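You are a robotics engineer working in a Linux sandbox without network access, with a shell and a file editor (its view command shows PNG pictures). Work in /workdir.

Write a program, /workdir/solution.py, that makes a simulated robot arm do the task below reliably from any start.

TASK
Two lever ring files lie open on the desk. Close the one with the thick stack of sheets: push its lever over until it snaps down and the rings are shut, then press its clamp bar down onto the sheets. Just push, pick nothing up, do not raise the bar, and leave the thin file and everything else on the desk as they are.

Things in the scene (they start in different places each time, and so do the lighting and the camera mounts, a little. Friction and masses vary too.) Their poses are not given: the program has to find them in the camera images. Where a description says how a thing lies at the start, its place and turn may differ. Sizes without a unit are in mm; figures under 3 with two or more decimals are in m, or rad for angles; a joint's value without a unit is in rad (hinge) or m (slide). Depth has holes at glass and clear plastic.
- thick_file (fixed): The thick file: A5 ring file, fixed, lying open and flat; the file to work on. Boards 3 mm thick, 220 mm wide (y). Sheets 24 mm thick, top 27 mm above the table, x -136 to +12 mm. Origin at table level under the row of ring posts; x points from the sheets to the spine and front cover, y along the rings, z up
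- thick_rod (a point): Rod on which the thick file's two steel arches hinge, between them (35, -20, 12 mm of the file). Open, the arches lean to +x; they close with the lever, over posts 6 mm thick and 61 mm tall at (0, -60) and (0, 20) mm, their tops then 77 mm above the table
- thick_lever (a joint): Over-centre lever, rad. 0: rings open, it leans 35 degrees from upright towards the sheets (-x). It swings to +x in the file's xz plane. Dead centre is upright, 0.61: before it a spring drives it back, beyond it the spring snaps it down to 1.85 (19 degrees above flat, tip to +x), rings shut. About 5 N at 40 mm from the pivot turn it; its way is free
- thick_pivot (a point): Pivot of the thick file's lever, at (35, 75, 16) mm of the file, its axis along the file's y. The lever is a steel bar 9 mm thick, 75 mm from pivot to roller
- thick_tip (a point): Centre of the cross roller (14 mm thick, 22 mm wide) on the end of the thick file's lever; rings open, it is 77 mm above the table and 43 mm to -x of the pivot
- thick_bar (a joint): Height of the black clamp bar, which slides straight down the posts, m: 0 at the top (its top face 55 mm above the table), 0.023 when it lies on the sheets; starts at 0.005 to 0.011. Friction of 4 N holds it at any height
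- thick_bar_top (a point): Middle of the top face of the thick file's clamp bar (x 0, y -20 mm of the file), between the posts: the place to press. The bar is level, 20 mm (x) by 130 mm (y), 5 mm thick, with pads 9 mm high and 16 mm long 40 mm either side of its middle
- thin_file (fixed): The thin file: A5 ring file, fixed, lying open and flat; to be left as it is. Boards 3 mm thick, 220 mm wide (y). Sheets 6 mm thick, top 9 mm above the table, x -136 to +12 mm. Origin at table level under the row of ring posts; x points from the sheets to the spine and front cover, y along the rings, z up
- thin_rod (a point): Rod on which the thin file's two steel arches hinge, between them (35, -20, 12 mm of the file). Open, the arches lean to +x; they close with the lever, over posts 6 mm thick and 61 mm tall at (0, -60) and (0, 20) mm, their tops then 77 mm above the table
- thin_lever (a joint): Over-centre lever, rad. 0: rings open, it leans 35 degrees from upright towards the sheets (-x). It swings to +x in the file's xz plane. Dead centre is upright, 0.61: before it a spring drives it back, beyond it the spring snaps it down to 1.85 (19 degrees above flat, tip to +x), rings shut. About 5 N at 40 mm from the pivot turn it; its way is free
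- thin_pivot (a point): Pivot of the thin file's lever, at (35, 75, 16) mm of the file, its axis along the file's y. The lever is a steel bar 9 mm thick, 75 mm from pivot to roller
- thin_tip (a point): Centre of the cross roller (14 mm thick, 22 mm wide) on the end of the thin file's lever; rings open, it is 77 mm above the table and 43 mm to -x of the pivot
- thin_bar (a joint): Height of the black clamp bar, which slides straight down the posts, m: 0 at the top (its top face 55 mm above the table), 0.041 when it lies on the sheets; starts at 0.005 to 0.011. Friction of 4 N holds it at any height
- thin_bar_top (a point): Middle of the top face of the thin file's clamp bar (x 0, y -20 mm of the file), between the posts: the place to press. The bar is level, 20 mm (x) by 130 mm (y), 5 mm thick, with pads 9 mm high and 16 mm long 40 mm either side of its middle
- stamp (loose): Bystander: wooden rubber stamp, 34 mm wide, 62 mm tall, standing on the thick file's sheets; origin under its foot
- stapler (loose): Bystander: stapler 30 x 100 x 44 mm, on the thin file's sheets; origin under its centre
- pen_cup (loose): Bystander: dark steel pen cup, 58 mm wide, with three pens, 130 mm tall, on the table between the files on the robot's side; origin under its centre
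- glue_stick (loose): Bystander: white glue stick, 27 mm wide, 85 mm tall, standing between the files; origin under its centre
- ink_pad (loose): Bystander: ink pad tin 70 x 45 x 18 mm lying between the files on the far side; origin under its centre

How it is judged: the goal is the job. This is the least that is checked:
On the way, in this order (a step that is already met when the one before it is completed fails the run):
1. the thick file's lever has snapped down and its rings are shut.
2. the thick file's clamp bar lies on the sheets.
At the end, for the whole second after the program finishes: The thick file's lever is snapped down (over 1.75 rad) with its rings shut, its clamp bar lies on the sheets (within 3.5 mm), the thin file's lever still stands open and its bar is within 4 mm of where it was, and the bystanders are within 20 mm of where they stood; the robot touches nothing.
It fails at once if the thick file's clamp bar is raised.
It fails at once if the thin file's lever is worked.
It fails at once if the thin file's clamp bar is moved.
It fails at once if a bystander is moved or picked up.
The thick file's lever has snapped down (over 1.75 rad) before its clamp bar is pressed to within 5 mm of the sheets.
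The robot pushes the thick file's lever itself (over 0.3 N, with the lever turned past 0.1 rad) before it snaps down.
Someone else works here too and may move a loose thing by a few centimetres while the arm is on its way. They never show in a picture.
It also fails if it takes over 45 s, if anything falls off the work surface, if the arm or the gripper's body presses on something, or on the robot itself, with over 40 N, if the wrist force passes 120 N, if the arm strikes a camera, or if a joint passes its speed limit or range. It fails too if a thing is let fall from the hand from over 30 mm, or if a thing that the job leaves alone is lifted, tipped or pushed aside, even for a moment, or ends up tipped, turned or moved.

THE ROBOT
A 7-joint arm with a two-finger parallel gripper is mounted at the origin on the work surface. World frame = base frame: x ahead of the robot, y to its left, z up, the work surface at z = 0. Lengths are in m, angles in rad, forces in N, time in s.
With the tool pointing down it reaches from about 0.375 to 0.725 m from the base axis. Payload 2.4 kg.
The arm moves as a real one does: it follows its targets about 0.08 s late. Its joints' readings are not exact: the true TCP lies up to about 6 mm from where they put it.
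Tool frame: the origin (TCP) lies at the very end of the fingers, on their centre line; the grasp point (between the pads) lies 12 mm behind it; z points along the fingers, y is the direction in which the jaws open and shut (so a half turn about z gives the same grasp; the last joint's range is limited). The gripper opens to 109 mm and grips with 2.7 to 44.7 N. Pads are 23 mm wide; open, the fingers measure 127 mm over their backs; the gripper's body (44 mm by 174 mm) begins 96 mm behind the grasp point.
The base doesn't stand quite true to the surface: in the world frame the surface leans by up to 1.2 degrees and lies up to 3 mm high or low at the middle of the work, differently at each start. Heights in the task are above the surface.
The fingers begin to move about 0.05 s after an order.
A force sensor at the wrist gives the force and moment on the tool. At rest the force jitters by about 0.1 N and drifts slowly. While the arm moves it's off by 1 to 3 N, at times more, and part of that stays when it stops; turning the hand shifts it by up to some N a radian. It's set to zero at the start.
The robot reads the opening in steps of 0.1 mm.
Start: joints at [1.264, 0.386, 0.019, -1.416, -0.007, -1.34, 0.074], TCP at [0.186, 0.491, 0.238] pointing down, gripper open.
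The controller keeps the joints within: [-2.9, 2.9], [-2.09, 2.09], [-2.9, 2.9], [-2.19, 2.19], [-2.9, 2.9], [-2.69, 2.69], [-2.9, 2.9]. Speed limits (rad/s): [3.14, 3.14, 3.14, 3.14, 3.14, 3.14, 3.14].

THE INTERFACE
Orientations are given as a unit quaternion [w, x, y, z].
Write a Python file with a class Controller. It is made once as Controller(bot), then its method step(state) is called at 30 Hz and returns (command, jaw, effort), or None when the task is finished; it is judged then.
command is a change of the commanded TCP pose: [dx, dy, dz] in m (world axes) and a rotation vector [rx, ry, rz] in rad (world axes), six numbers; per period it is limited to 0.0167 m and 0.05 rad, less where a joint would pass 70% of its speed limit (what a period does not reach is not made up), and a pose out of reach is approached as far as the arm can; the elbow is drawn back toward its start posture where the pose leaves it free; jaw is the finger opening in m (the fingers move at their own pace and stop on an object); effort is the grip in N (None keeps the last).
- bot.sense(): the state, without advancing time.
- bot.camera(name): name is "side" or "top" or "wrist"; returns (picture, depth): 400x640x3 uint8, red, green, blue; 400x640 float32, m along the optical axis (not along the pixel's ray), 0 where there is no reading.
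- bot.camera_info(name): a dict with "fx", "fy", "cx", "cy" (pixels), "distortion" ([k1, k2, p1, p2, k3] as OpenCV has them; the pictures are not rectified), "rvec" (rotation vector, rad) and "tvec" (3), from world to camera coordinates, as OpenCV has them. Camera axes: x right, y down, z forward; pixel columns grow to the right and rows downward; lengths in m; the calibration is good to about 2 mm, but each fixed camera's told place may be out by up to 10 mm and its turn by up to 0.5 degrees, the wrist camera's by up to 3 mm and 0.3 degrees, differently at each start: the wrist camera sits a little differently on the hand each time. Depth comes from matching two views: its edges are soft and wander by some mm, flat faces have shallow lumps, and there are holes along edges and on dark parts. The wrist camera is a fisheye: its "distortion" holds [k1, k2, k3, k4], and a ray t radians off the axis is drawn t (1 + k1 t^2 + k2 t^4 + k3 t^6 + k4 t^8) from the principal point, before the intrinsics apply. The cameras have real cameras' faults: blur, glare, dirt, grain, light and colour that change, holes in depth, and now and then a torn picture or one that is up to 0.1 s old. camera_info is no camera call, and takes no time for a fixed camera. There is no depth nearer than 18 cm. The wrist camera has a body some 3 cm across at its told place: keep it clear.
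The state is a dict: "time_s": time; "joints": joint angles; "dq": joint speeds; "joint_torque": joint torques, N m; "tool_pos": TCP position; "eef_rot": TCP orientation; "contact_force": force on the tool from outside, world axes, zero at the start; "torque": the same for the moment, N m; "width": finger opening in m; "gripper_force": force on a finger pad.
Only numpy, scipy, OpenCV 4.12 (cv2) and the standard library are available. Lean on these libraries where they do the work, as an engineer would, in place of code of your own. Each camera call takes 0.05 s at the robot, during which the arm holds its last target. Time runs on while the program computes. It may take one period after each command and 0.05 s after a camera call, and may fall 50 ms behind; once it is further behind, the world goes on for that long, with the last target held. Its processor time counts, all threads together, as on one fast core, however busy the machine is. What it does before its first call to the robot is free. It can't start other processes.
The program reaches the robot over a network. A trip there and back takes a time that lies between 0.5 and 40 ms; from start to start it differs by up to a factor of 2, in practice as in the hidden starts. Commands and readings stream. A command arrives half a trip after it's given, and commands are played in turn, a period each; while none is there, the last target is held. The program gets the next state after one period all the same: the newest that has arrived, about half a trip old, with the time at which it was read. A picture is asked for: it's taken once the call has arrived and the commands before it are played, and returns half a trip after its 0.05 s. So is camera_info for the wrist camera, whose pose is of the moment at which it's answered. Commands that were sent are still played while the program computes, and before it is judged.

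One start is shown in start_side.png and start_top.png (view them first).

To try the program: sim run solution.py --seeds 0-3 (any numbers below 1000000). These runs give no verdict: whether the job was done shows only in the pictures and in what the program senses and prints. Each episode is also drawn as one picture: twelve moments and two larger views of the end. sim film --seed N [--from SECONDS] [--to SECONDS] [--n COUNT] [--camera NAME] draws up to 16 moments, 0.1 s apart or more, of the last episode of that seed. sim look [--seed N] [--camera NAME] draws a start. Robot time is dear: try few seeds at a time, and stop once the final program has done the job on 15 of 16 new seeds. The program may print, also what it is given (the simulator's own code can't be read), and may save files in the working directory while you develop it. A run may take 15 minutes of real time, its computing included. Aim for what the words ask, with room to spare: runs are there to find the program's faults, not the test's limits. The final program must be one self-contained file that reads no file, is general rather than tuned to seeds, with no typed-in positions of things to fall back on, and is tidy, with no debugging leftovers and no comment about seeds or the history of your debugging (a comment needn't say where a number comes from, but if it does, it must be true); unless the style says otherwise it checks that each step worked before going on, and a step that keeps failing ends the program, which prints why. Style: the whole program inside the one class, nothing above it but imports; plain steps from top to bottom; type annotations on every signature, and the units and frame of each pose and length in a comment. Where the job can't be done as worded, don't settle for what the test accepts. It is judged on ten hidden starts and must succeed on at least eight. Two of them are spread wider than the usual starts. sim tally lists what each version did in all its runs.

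View /workdir/start_side.png

View /workdir/start_top.png

```bash
cd /workdir; ls -la; sim --help; sim run --help; sim look --help; sim film --help; python3 --version; nproc
```

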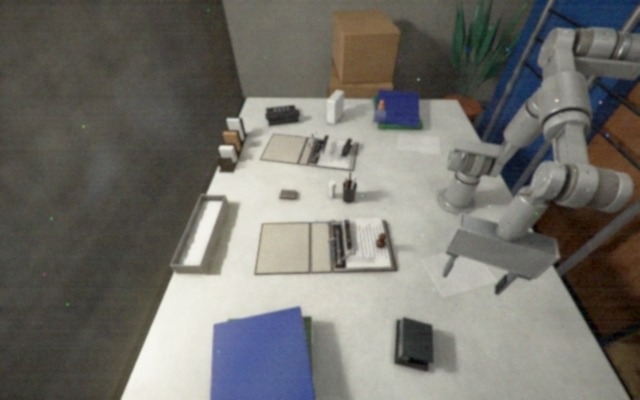

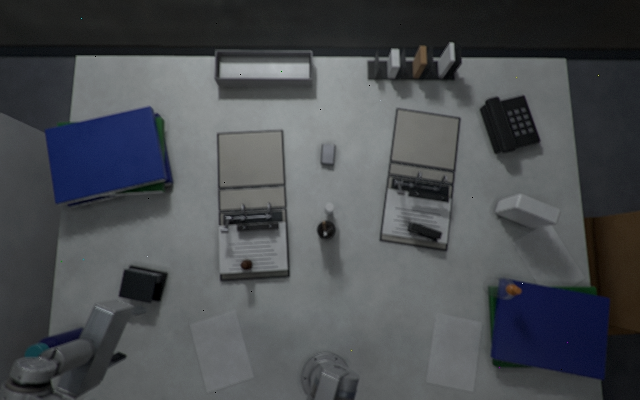

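```text
total 628
drwxr-xr-x  3 agent agent   4096 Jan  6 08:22 .
drwxr-xr-x 23 root  root    4096 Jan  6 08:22 ..
drwxr-xr-x  2 agent agent   4096 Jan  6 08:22 pics
-rw-r--r--  1 agent agent 321386 Jan  1  1970 start_side.png
-rw-r--r--  1 agent agent 304895 Jan  1  1970 start_top.png
usage: sim [-h] {run,look,film,tally} ...

positional arguments:
  {run,look,film,tally}

options:
  -h, --help            show this help message and exit
usage: sim run [-h] [--seeds SEEDS] [--film] program

positional arguments:
  program

options:
  -h, --help     show this help message and exit
  --seeds SEEDS
  --film
usage: sim look [-h] [--seed SEED] [--camera CAMERA]

options:
  -h, --help       show this help message and exit
  --seed SEED
  --camera CAMERA
usage: sim film [-h] [--seed SEED] [--from START] [--to STOP] [--n N]
                [--camera CAMERA]

options:
  -h, --help       show this help message and exit
  --seed SEED
  --from START
  --to STOP
  --n N
  --camera CAMERA
Python 3.13.15
4
```

```bash
cd /workdir; mkdir -p data dev; cat > dev/cap0.py <<'E'
import numpy as np, pickle, time, os
class Controller:
    def __init__(s, bot):
        s.bot=bot
        d={'state':bot.sense()}
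        for n in ('top','side','wrist'):
            d[n]=[bot.camera(n) for _ in range(3)]
            d[n+'_info']=bot.camera_info(n)
            print(n,d[n+'_info'])
        print(d['state'], bot.sense()['time_s'])
        k=len(os.listdir('/workdir/data'))
        pickle.dump(d,open('/workdir/data/c%d_%d.pkl'%(k,os.getpid()),'wb'))
    def step(s,st): return None
E
sim run dev/cap0.py --seeds 0-1; ls data pics; sim look --seed 2 --camera top;  sim look --seed 2 --camera wrist; python3 -c "import matplotlib; print(1)"; python3 -c "import cv2,scipy;print(cv2.__version__,scipy.__version__)"
```

```text
seed 0: ran (1.93 s)
  peaks (forces smoothed over 0.04 s; joint_speed as a share of its limit): {'wrist_N': 0.04, 'joint_speed': 0.0}
  printed:
    top {'fx': 381.6388888888889, 'fy': 381.6388888888889, 'cx': 319.5, 'cy': 199.5, 'distortion': array([0., 0., 0., 0., 0.]), 'rvec': array([ 2.11411494, -2.13748526,  0.17741913]), 'tvec': array([0.02387092, 0.5605656 , 1.12190203])}
    side {'fx': 289.15555555555557, 'fy': 289.15555555555557, 'cx': 321.6333333333333, 'cy': 196.1, 'distortion': array([0., 0., 0., 0., 0.]), 'rvec': array([ 0.0886752 , -2.90567578,  1.1818665 ]), 'tvec': array([0.5525829 , 0.0635269 , 1.19347146])}
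    wrist {'fx': 300.404, 'fy': 300.516, 'cx': 325.276, 'cy': 206.596, 'distortion': array([-0.02517,  0.00395, -0.00415,  0.00069]), 'rvec': array([-2.84904407,  0.51604203,  0.06891569]), 'tvec': array([0.02592266, 0.47710251, 0.54920556])}
    {'time_s': 0.0, 'joints': array([ 1.2662929 ,  0.3882752 ,  0.0219072 , -1.41637126, -0.0047448 ,
           -1.33778258,  0.0759418 ]), 'dq': array([-0.00284586, -0.00126173, -0.00230895,  0.00048611,  0.0022218 ,
            0.0049769 ,  0.00040882]), 'joint_torque': array([ -0.10596205, -19.51095793,  -1.08385874,  10.33785073,
            -0.36123032,  -0.05501866,   0.05700765]), 'tool_pos': array([0.18283754, 0.49291233, 0.23691314]), 'eef_rot': array([-0.00119273,  0.82200878,  0.56947172, -0.0014483 ]), 'contact_force': array([0., 0., 0.]), 'torque': array([-0.00390947, -0.00252879, -0.00588047]), 'gripper_force': 0.0, 'width': 0.108888} 0.625
seed 1: ran (1.95 s)
  peaks (forces smoothed over 0.04 s; joint_speed as a share of its limit): {'wrist_N': 0.15, 'joint_speed': 0.0}
  printed:
    top {'fx': 381.6388888888889, 'fy': 381.6388888888889, 'cx': 319.5, 'cy': 199.5, 'distortion': array([0., 0., 0., 0., 0.]), 'rvec': array([ 2.1102907 , -2.15355187,  0.17511059]), 'tvec': array([0.04932341, 0.55203957, 1.14476487])}
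    side {'fx': 289.15555555555557, 'fy': 289.15555555555557, 'cx': 321.6333333333333, 'cy': 196.1, 'distortion': array([0., 0., 0., 0., 0.]), 'rvec': array([ 0.02677911, -2.90252132,  1.1924967 ]), 'tvec': array([0.55128153, 0.03661165, 1.22035072])}
    wrist {'fx': 300.404, 'fy': 300.516, 'cx': 325.276, 'cy': 206.596, 'distortion': array([-0.02517,  0.00395, -0.00415,  0.00069]), 'rvec': array([-2.85227346,  0.51172543,  0.06690355]), 'tvec': array([0.02383494, 0.47766602, 0.54937379])}
    {'time_s': 0.0, 'joints': array([ 1.2664359 ,  0.38574156,  0.02183895, -1.41639096, -0.00547546,
           -1.33778474,  0.07278251]), 'dq': array([-0.00444725, -0.00043047,  0.00207409,  0.00305008, -0.00237726,
            0.00202265,  0.00161182]), 'joint_torque': array([-4.73569109e-01, -2.38036749e+01, -9.78021814e-01,  1.04854045e+01,
           -3.53451346e-01,  2.77640683e-03,  5.63557334e-02]), 'tool_pos': array([0.18301797, 0.49282444, 0.23826374]), 'eef_rot': array([-1.67723906e-03,  8.21036354e-01,  5.70873404e-01, -2.21716647e-04]), 'contact_force': array([0., 0., 0.]), 'torque': array([ 0.00580291, -0.01327678,  0.00392807]), 'gripper_force': 0.0, 'width': 0.108888} 0.6417
2 run
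data:
c0_879.pkl
c1_881.pkl

pics:
picture: /workdir/pics/look_1.png
picture: /workdir/pics/look_2.png
4.12.0 1.16.1
Traceback (most recent call last):
  File "<string>", line 1, in <module>
    import matplotlib; print(1)
    ^^^^^^^^^^^^^^^^^
ModuleNotFoundError: No module named 'matplotlib'
```

View /workdir/pics/look_1.png

View /workdir/pics/look_2.png

```bash
cd /workdir; cat > dev/u.py <<'E'
import numpy as np, cv2, pickle
from scipy.spatial.transform import Rotation as Rot
def rays(info,fish):
    K=np.array([[info['fx'],0,info['cx']],[0,info['fy'],info['cy']],[0,0,1]])
    uv=np.stack(np.meshgrid(np.arange(640.),np.arange(400.)),-1).reshape(-1,1,2)
    D=np.array(info['distortion'],float)
    xy=cv2.fisheye.undistortPoints(uv,K,D) if fish else cv2.undistortPoints(uv,K,D)
    return np.concatenate([xy.reshape(400,640,2),np.ones((400,640,1))],-1)
def cloud(depth,info,fish=False):
    R=cv2.Rodrigues(np.array(info['rvec']))[0]
    P=rays(info,fish)*depth[...,None]
    return (P-info['tvec'])@R
def hmap(P,depth,lo=-0.01,hi=0.1):
    z=np.clip((P[...,2]-lo)/(hi-lo),0,1)
    c=cv2.applyColorMap((z*255).astype(np.uint8),cv2.COLORMAP_TURBO); c[depth<=0]=0
    return c
E
cat > dev/v0.py <<'E'
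import sys,glob; sys.path.insert(0,'dev')
from u import *
rows=[]
for f in sorted(glob.glob('data/c*.pkl')):
    d=pickle.load(open(f,'rb'))
    im,dp=d['top'][0]
    P=cloud(dp,d['top_info'])
    a=np.hstack([im[80:320,160:500,::-1],hmap(P,dp)[80:320,160:500]])
    rows.append(cv2.resize(a,None,fx=2.5,fy=2.5,interpolation=cv2.INTER_NEAREST))
    for n in ('top','side','wrist'):
        i=d[n+'_info'];R=cv2.Rodrigues(i['rvec'])[0];print(n,-R.T@i['tvec'],R[2])
    s=d['state'];Rt=Rot.from_quat(s['eef_rot'],scalar_first=True).as_matrix()
    print(Rt.T@(-R.T@i['tvec']-s['tool_pos']),'\n',Rt.T@R.T,'\n',Rt)
cv2.imwrite('pics/a.png',np.vstack(rows))
E
python3 dev/v0.py
```

View /workdir/pics/a.png

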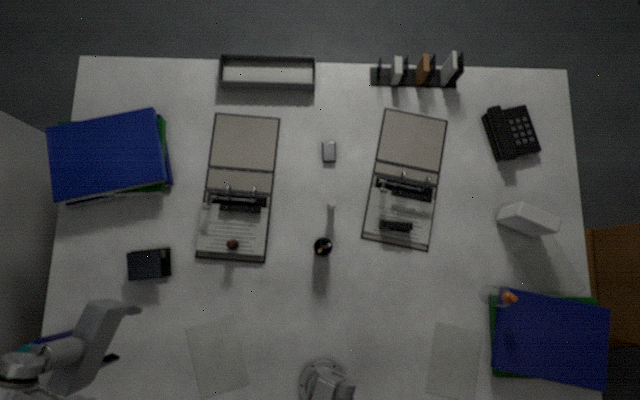

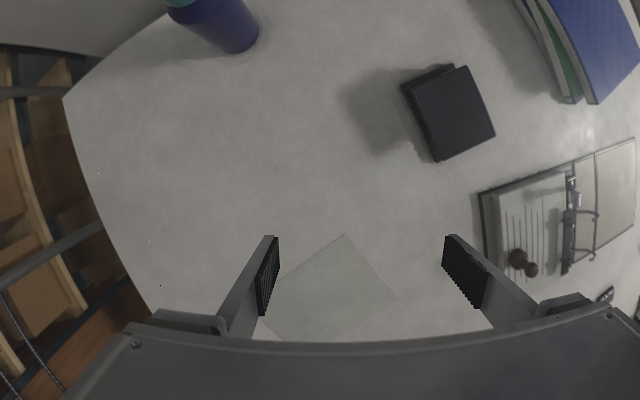

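```text
top [0.35391655 0.03547649 1.22112718] [ 0.16705047  0.00221257 -0.98594586]
side [0.53981966 0.84125046 0.89185201] [ 0.00975694 -0.70294479 -0.71117749]
wrist [0.18645186 0.56825352 0.41577413] [-0.08723808 -0.22874707 -0.96956913]
[ 0.07217946 -0.02357936 -0.17732855] 
 [[ 3.29373101e-04 -9.69190566e-01 -2.46311873e-01]
 [ 9.99999680e-01  1.39688004e-04  7.87573481e-04]
 [-7.28901973e-04 -2.46312054e-01  9.69190302e-01]] 
 [[ 0.34820701  0.93741489 -0.00227906]
 [ 0.93741638 -0.34820149  0.002501  ]
 [ 0.00155091 -0.00300729 -0.99999428]]
top [0.35658157 0.00866925 1.2025981 ] [ 0.17435619  0.00771641 -0.98465241]
side [0.52566681 0.81650904 0.88923848] [ 0.02452579 -0.69735065 -0.71631037]
wrist [0.18681031 0.56872366 0.41422319] [-0.08939595 -0.23060661 -0.96893186]
[ 0.07219118 -0.02356097 -0.17730005] 
 [[ 3.42281265e-04 -9.69187842e-01 -2.46322574e-01]
 [ 9.99999638e-01  1.39790674e-04  8.39540266e-04]
 [-7.79238620e-04 -2.46322772e-01  9.69187539e-01]] 
 [[ 3.51399717e-01  9.36218060e-01 -3.73948174e-03]
 [ 9.36224969e-01 -3.51401067e-01  3.11341453e-04]
 [-1.02257438e-03 -3.61040148e-03 -9.99992960e-01]]
```

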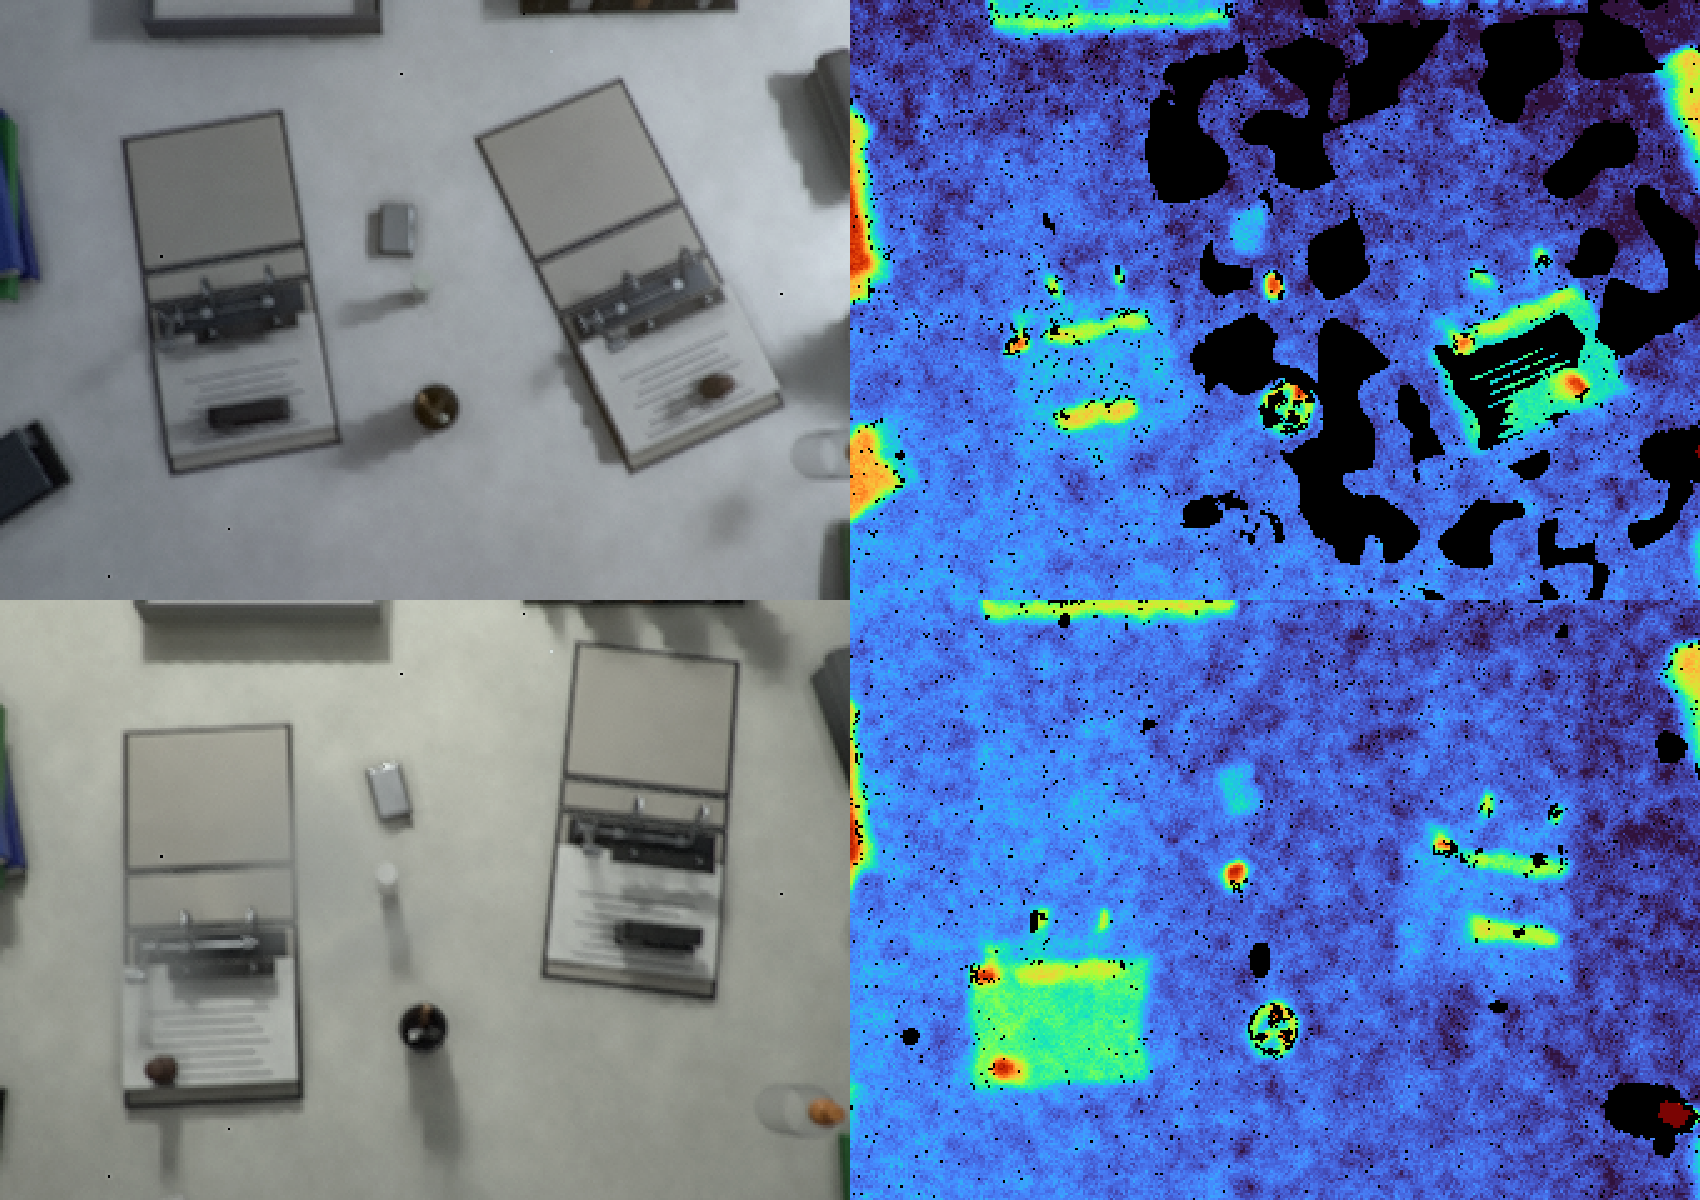

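```bash
cd /workdir; cat > dev/v1.py <<'E'
import sys,glob; sys.path.insert(0,'dev')
from u import *
def grid(P,dp,res=0.003):
    p=P[dp>0]; ix=((0.95-p[:,0])/res).astype(int); iy=((0.6-p[:,1])/res).astype(int)
    H=np.full((250,400),-1.); ok=(ix>=0)&(ix<250)&(iy>=0)&(iy<400)
    np.maximum.at(H,(ix[ok],iy[ok]),p[ok,2])
    return hmap(np.dstack([H]*3),H+1)
rows=[]
for f in sorted(glob.glob('data/c*.pkl')):
    d=pickle.load(open(f,'rb'))
    for n in ('top','side'):
        rows.append(np.hstack([grid(cloud(dp,d[n+'_info']),dp) for im,dp in d[n]]))
cv2.imwrite('pics/a.png',cv2.resize(np.vstack(rows),None,fx=1.4,fy=1.4,interpolation=cv2.INTER_NEAREST))
d=pickle.load(open(sorted(glob.glob('data/c*.pkl'))[0],'rb'))
r=[]
for n in ('side','wrist'):
    im,dp=d[n][0]; r.append(np.hstack([im[...,::-1],hmap(cloud(dp,d[n+'_info'],n=='wrist'),dp)]))
cv2.imwrite('pics/b.png',np.vstack(r))
E
python3 dev/v1.py
```

View /workdir/pics/a.png

View /workdir/pics/b.png

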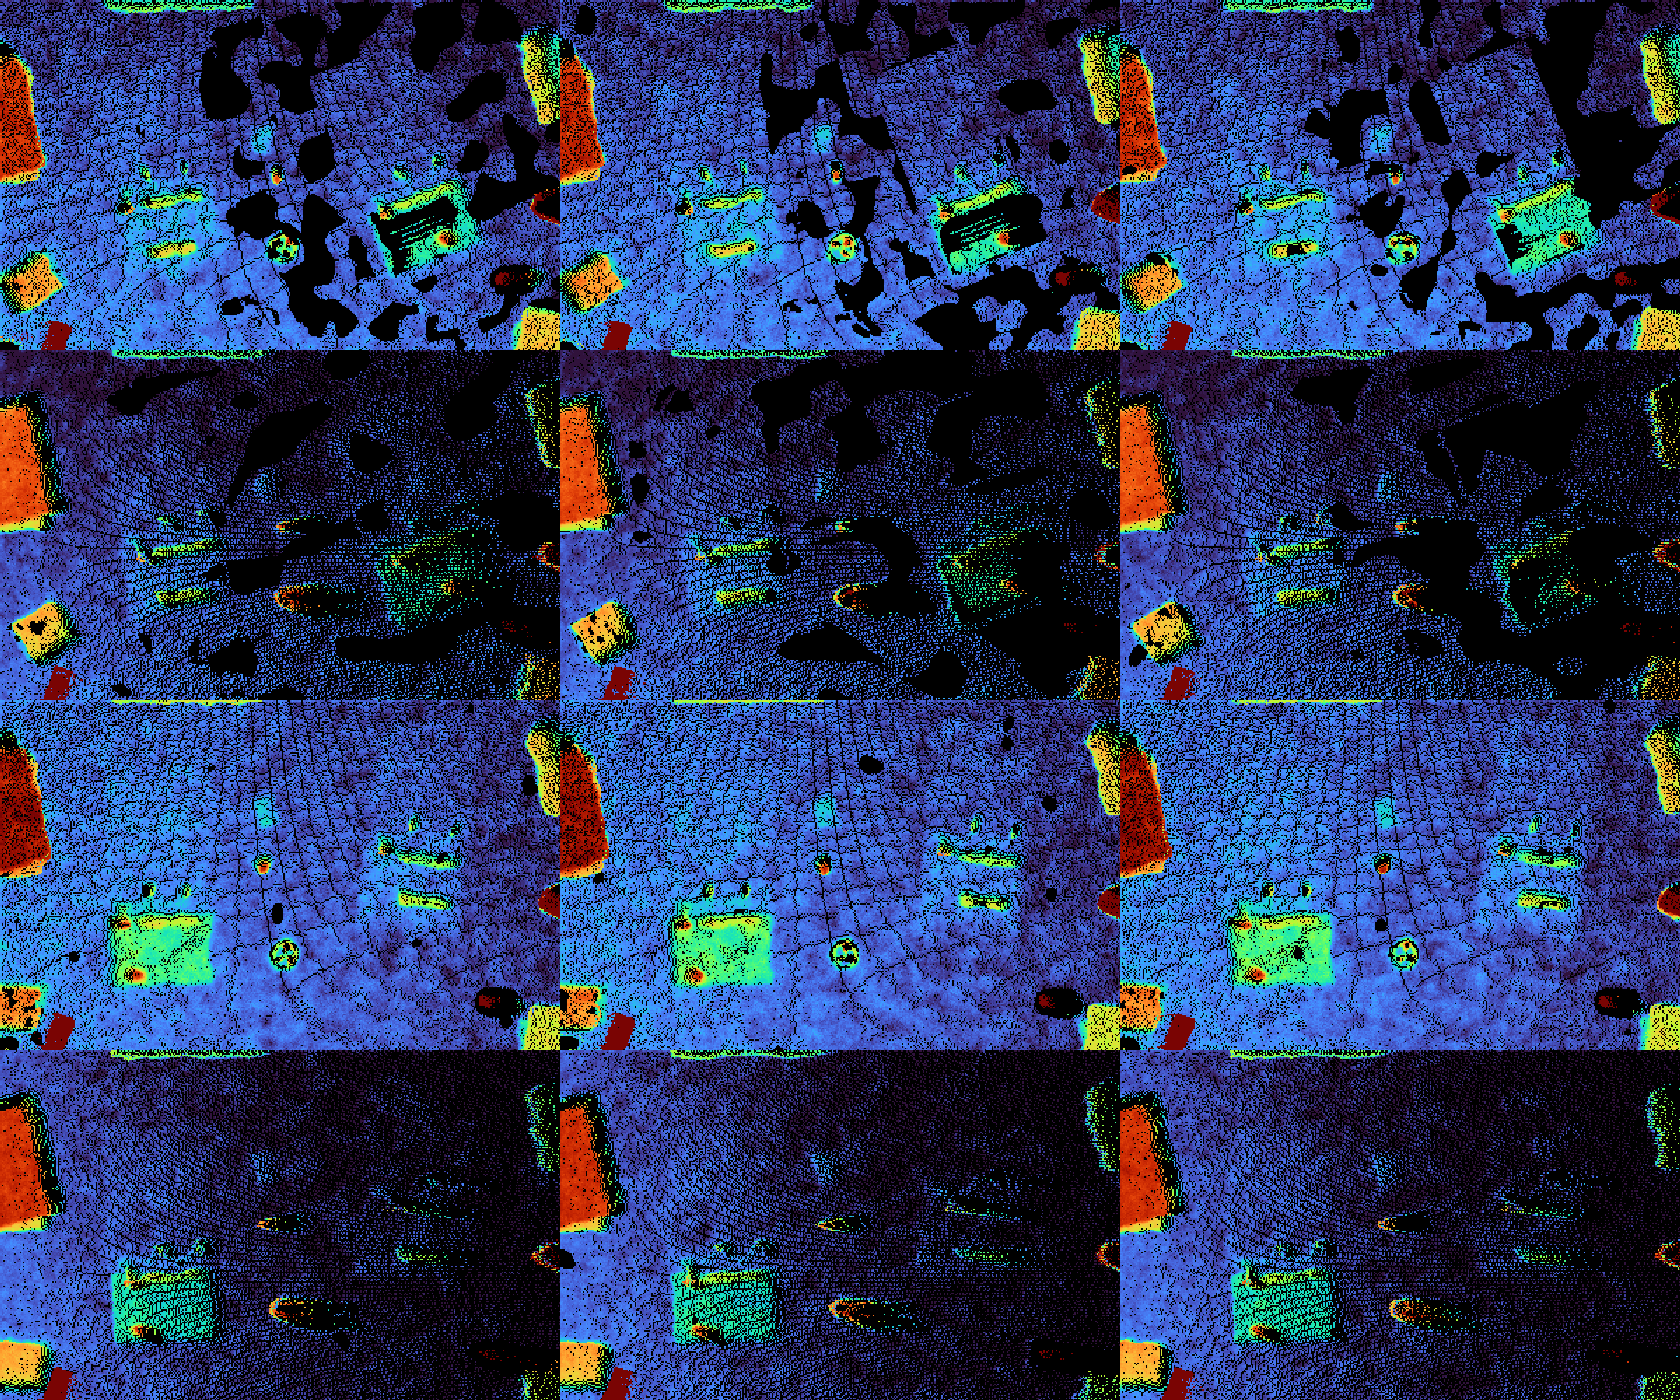

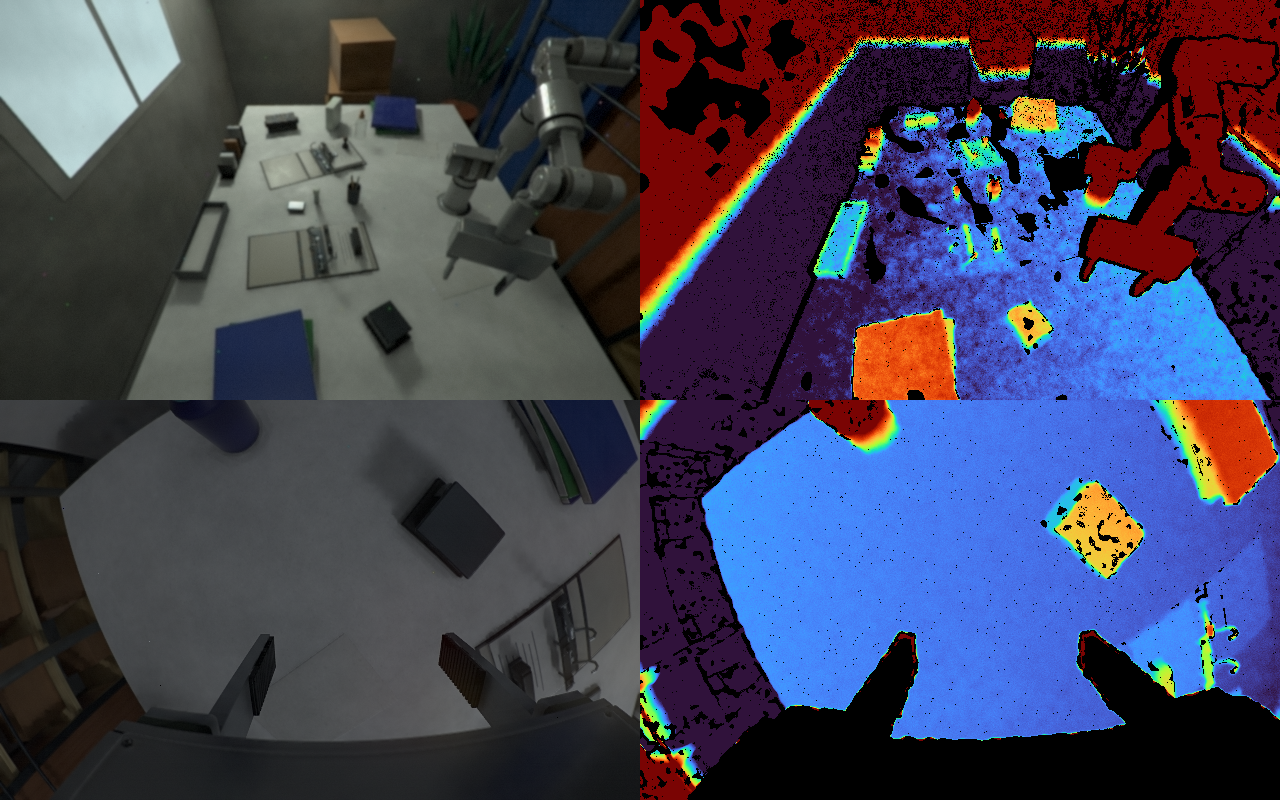

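```bash
cd /workdir; cat > dev/cap1.py <<'E'
import numpy as np, pickle, time, os, cv2
from scipy.spatial.transform import Rotation as Rot
class Controller:
    def __init__(s, bot):
        s.bot=bot; s.g=s.run(); s.jaw=0.109; s.d={}
    def step(s,st):
        s.st=st
        c=next(s.g,None)
        return None if c is None else (c,s.jaw,None)
    def cloud(s,n,k):
        fr=[s.bot.camera(n) for _ in range(k)]; info=s.bot.camera_info(n)
        s.d.setdefault(n,[]).append((fr,info,s.st))
        D=np.sort(np.stack([f[1] for f in fr]),0); cnt=(D>0).sum(0)
        dp=np.take_along_axis(D,np.minimum(k-cnt+cnt//2,k-1)[None],0)[0]
        K=np.array([[info['fx'],0,info['cx']],[0,info['fy'],info['cy']],[0,0,1]])
        v,u=np.nonzero(dp); uv=np.stack([u,v],-1).astype(float)[:,None]
        xy=(cv2.fisheye.undistortPoints if n=='wrist' else cv2.undistortPoints)(uv,K,np.array(info['distortion']))[:,0]
        P=np.c_[xy,np.ones(len(xy))]*dp[v,u,None]
        P=(P-info['tvec'])@cv2.Rodrigues(info['rvec'])[0]
        return P[(P[:,0]>0.15)&(P[:,0]<0.95)&(abs(P[:,1])<0.65)&(P[:,2]>-0.05)&(P[:,2]<0.16)]
    def plane(s,P):
        A=np.c_[P[::7,:2],np.ones(len(P[::7]))]; z=P[::7,2]; c=np.array([0,0,np.median(z)])
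        for t in (0.02,0.012,0.008,0.005,0.005):
            m=abs(A@c-z)<t; c=np.linalg.lstsq(A[m],z[m],rcond=None)[0]
        return c
    def find(s,P):
        res=0.004; o=np.array([0.15,-0.65]); sh=(201,326)
        ij=np.rint((P[:,:2]-o)/res).astype(int); H=np.full(sh,np.nan); np.fmax.at(H,(ij[:,0],ij[:,1]),P[:,2])
        parts=[([(-.136,-.014,-.105,.105)],.019,.036,2),([(-.01,.01,-.085,.045)],.036,.07,1),([(-.015,-.001,.064,.086)],.05,.1,.3),
          ([(-.17,-.145,-.11,.11),(-.14,.02,.115,.14),(-.14,.02,-.14,-.115),(.09,.15,-.11,.11)],-.02,.014,1.5)]
        L=[np.where(np.isnan(H),0,np.where((H>lo)&(H<hi),1,-1)).astype(np.float32) for _,lo,hi,_ in parts]
        g=np.arange(-55,56)*res; X,Y=np.meshgrid(g,g,indexing='ij'); best=[]
        for yaw in np.radians(np.arange(-180,180,4)):
            x=X*np.cos(yaw)+Y*np.sin(yaw); y=-X*np.sin(yaw)+Y*np.cos(yaw); S=0
            for (bs,_,_,w),l in zip(parts,L):
                k=np.any([(x>a)&(x<b)&(y>c)&(y<d) for a,b,c,d in bs],0).astype(np.float32)
                S=S+cv2.filter2D(l,-1,k*w/k.sum(),borderType=cv2.BORDER_CONSTANT)
            i=np.unravel_index(S.argmax(),sh); best.append((S[i]/4.8,*(o+res*np.array(i)),yaw))
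        return max(best)
    def move(s,p,R,v=0.3):
        for it in range(3):
            p0=s.st['tool_pos']; dr=(R*Rot.from_quat(s.st['eef_rot'],scalar_first=True).inv()).as_rotvec()
            d=np.r_[p-p0,dr]
            print('move',it,np.round(d,4),s.st['time_s'])
            if np.linalg.norm(d[:3])<0.001 and np.linalg.norm(dr)<0.01: return
            n=int(30*max(1.5*np.linalg.norm(d[:3])/v,1.5*np.linalg.norm(dr)/1.0,0.2))
            t=np.linspace(0,1,n+1)
            for k in np.diff(t*t*(3-2*t)): yield d*k
            for _ in range(9): yield np.zeros(6)
    def run(s):
        t=time.process_time()
        P=s.cloud('top',6); c=s.plane(P); P[:,2]-=P[:,:2]@c[:2]+c[2]
        s.cloud('side',3)
        t1=time.process_time()
        sc,x,y,yaw=s.find(P); print(c,sc,x,y,np.degrees(yaw),t1-t,time.process_time()-t1); s.d['coarse']=(x,y,yaw)
        yield np.zeros(6)
        F=Rot.from_euler('z',yaw); R=F*Rot.from_euler('x',np.pi); o=np.array([x,y,0])
        if y<0: yield from s.move(np.array([0.42,0.2,0.24]),R)
        yield from s.move(o+F.apply([-0.03,0.02,0.2]),R); s.cloud('wrist',4); yield np.zeros(6)
        s.jaw=0.0
        yield from s.move(o+F.apply([-0.05,0.02,0.14]),R)
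        for _ in range(20): yield np.zeros(6)
        s.cloud('wrist',4); yield np.zeros(6)
        s.jaw=0.109
        yield from s.move(o+F.apply([-0.03,0.0,0.14]),R)
        for _ in range(20): yield np.zeros(6)
        s.cloud('wrist',4); yield np.zeros(6)
        print(s.st['joints'])
        pickle.dump(s.d,open('/workdir/data/w_%d.pkl'%(time.time()*10%1e6),'wb'))
E
sim run dev/cap1.py --seeds 0-2; ls data pics
```

```text
seed 0: ran (15.46 s, 4.99 s of it while the program computed)
  peaks (forces smoothed over 0.04 s; joint_speed as a share of its limit): {'wrist_N': 2.74, 'joint_speed': 0.25}
  printed:
    [-0.00159533  0.01281758  0.00384359] 0.8640932 0.474 0.258 0.0 0.890698513 4.507038549
    move 0 [ 0.2611 -0.2149 -0.0369 -0.0026 -0.003  -1.2117] 5.2333
    move 1 [-0.0025  0.0002 -0.0007  0.0045 -0.0003  0.0004] 7.3333
    move 2 [-0.0005  0.0016 -0.0008 -0.0009  0.0013  0.0018] 7.8333
    move 0 [-0.02    0.0002 -0.06    0.     -0.0001  0.0006] 8.8167
    move 1 [-0.0004 -0.0009 -0.0013 -0.0027  0.0029 -0.0021] 9.4167
    move 2 [ 0.0004  0.0008  0.0018  0.0032 -0.0034  0.0018] 9.9167
    move 0 [ 0.02   -0.0199 -0.0005 -0.0005  0.0005  0.0003] 11.5583
    move 1 [ 0.0009 -0.0016 -0.0003 -0.0023  0.0004 -0.0002] 12.0583
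    move 2 [-0.0009  0.0011  0.0004  0.0021 -0.0003 -0.0006] 12.5583
    [ 0.62310768  0.44740407 -0.04052302 -1.62107472  0.01984352 -1.07371106
      0.57780498]
seed 1: ran (16.34 s, 4.04 s of it while the program computed)
  peaks (forces smoothed over 0.04 s; joint_speed as a share of its limit): {'wrist_N': 2.31, 'joint_speed': 0.24}
  printed:
    [-0.01781925  0.00673766  0.01059207] 0.82602656 0.522 -0.29000000000000004 20.0 0.8610602219999999 4.454456111000001
    move 0 [ 0.237  -0.2928  0.0017 -0.0034 -0.001  -0.8661] 4.4833
    move 1 [-0.0024  0.0002  0.0002  0.0036 -0.0012  0.0037] 6.65
    move 2 [-0.0001  0.0016 -0.0004  0.0005 -0.0005  0.002 ] 7.15
    move 0 [ 0.0667 -0.4814 -0.04   -0.0006  0.0011  0.0005] 7.65
    move 1 [-0.0005 -0.0001  0.0006 -0.0004 -0.0005 -0.0011] 10.3833
    move 0 [-0.019  -0.0069 -0.0599 -0.0002 -0.0001 -0.0003] 10.85
    move 1 [-0.0002 -0.0002 -0.0014  0.0004  0.0021 -0.0003] 11.45
    move 2 [ 0.0005  0.0002  0.0018 -0.0008 -0.0029  0.0005] 11.95
    move 0 [ 0.0255 -0.0118 -0.0005  0.0005  0.0011  0.0001] 13.525
    move 1 [ 0.0002 -0.     -0.0008  0.001   0.0017  0.0001] 14.025
    [-0.47750577  0.56822945 -0.01170175 -1.4126562   0.0068419  -1.16060218
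     -0.83922274]
seed 2: ran (15.96 s, 5.16 s of it while the program computed)
  peaks (forces smoothed over 0.04 s; joint_speed as a share of its limit): {'wrist_N': 2.98, 'joint_speed': 0.24}
  printed:
    [0.00826782 0.01552129 0.00140991] 0.79527533 0.534 0.29000000000000004 -4.0 1.001260676 4.515411143
    move 0 [ 3.2040e-01 -1.8010e-01 -3.8300e-02 -4.4000e-03 -6.0000e-04 -1.2777e+00] 5.5167
    move 1 [-0.0002 -0.0007  0.0009  0.0046 -0.0035 -0.0033] 7.7167
    move 2 [-0.0006  0.0016 -0.0011 -0.0009  0.0015  0.0015] 8.2167
    move 0 [-0.0199  0.0016 -0.06   -0.0001 -0.      0.0007] 9.225
    move 1 [-0.0006 -0.0004 -0.0016 -0.0022  0.0032 -0.0004] 9.825
    move 2 [ 0.0005  0.0003  0.0021  0.0025 -0.0035  0.0002] 10.325
    move 0 [ 0.0186 -0.0212 -0.0005 -0.0003  0.0003  0.0002] 12.0
    move 1 [ 0.001  -0.0022 -0.0005 -0.0033  0.0003 -0.0051] 12.5
    move 2 [-0.001   0.0016  0.0005  0.003  -0.0001  0.0042] 13.0
    [ 0.57951718  0.57235782  0.00995788 -1.40233907 -0.0059951  -1.16719553
      0.6608312 ]
seed 0 drawn, picture: /workdir/pics/film_5_0.png
seed 1 drawn, picture: /workdir/pics/film_5_1.png
seed 2 drawn, picture: /workdir/pics/film_5_2.png
3 run
data:
c0_879.pkl
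c1_881.pkl
w_239655.pkl
w_239666.pkl
w_239669.pkl

pics:
a.png
b.png
film_5_0.png
film_5_1.png
film_5_2.png
look_1.png
look_2.png
```

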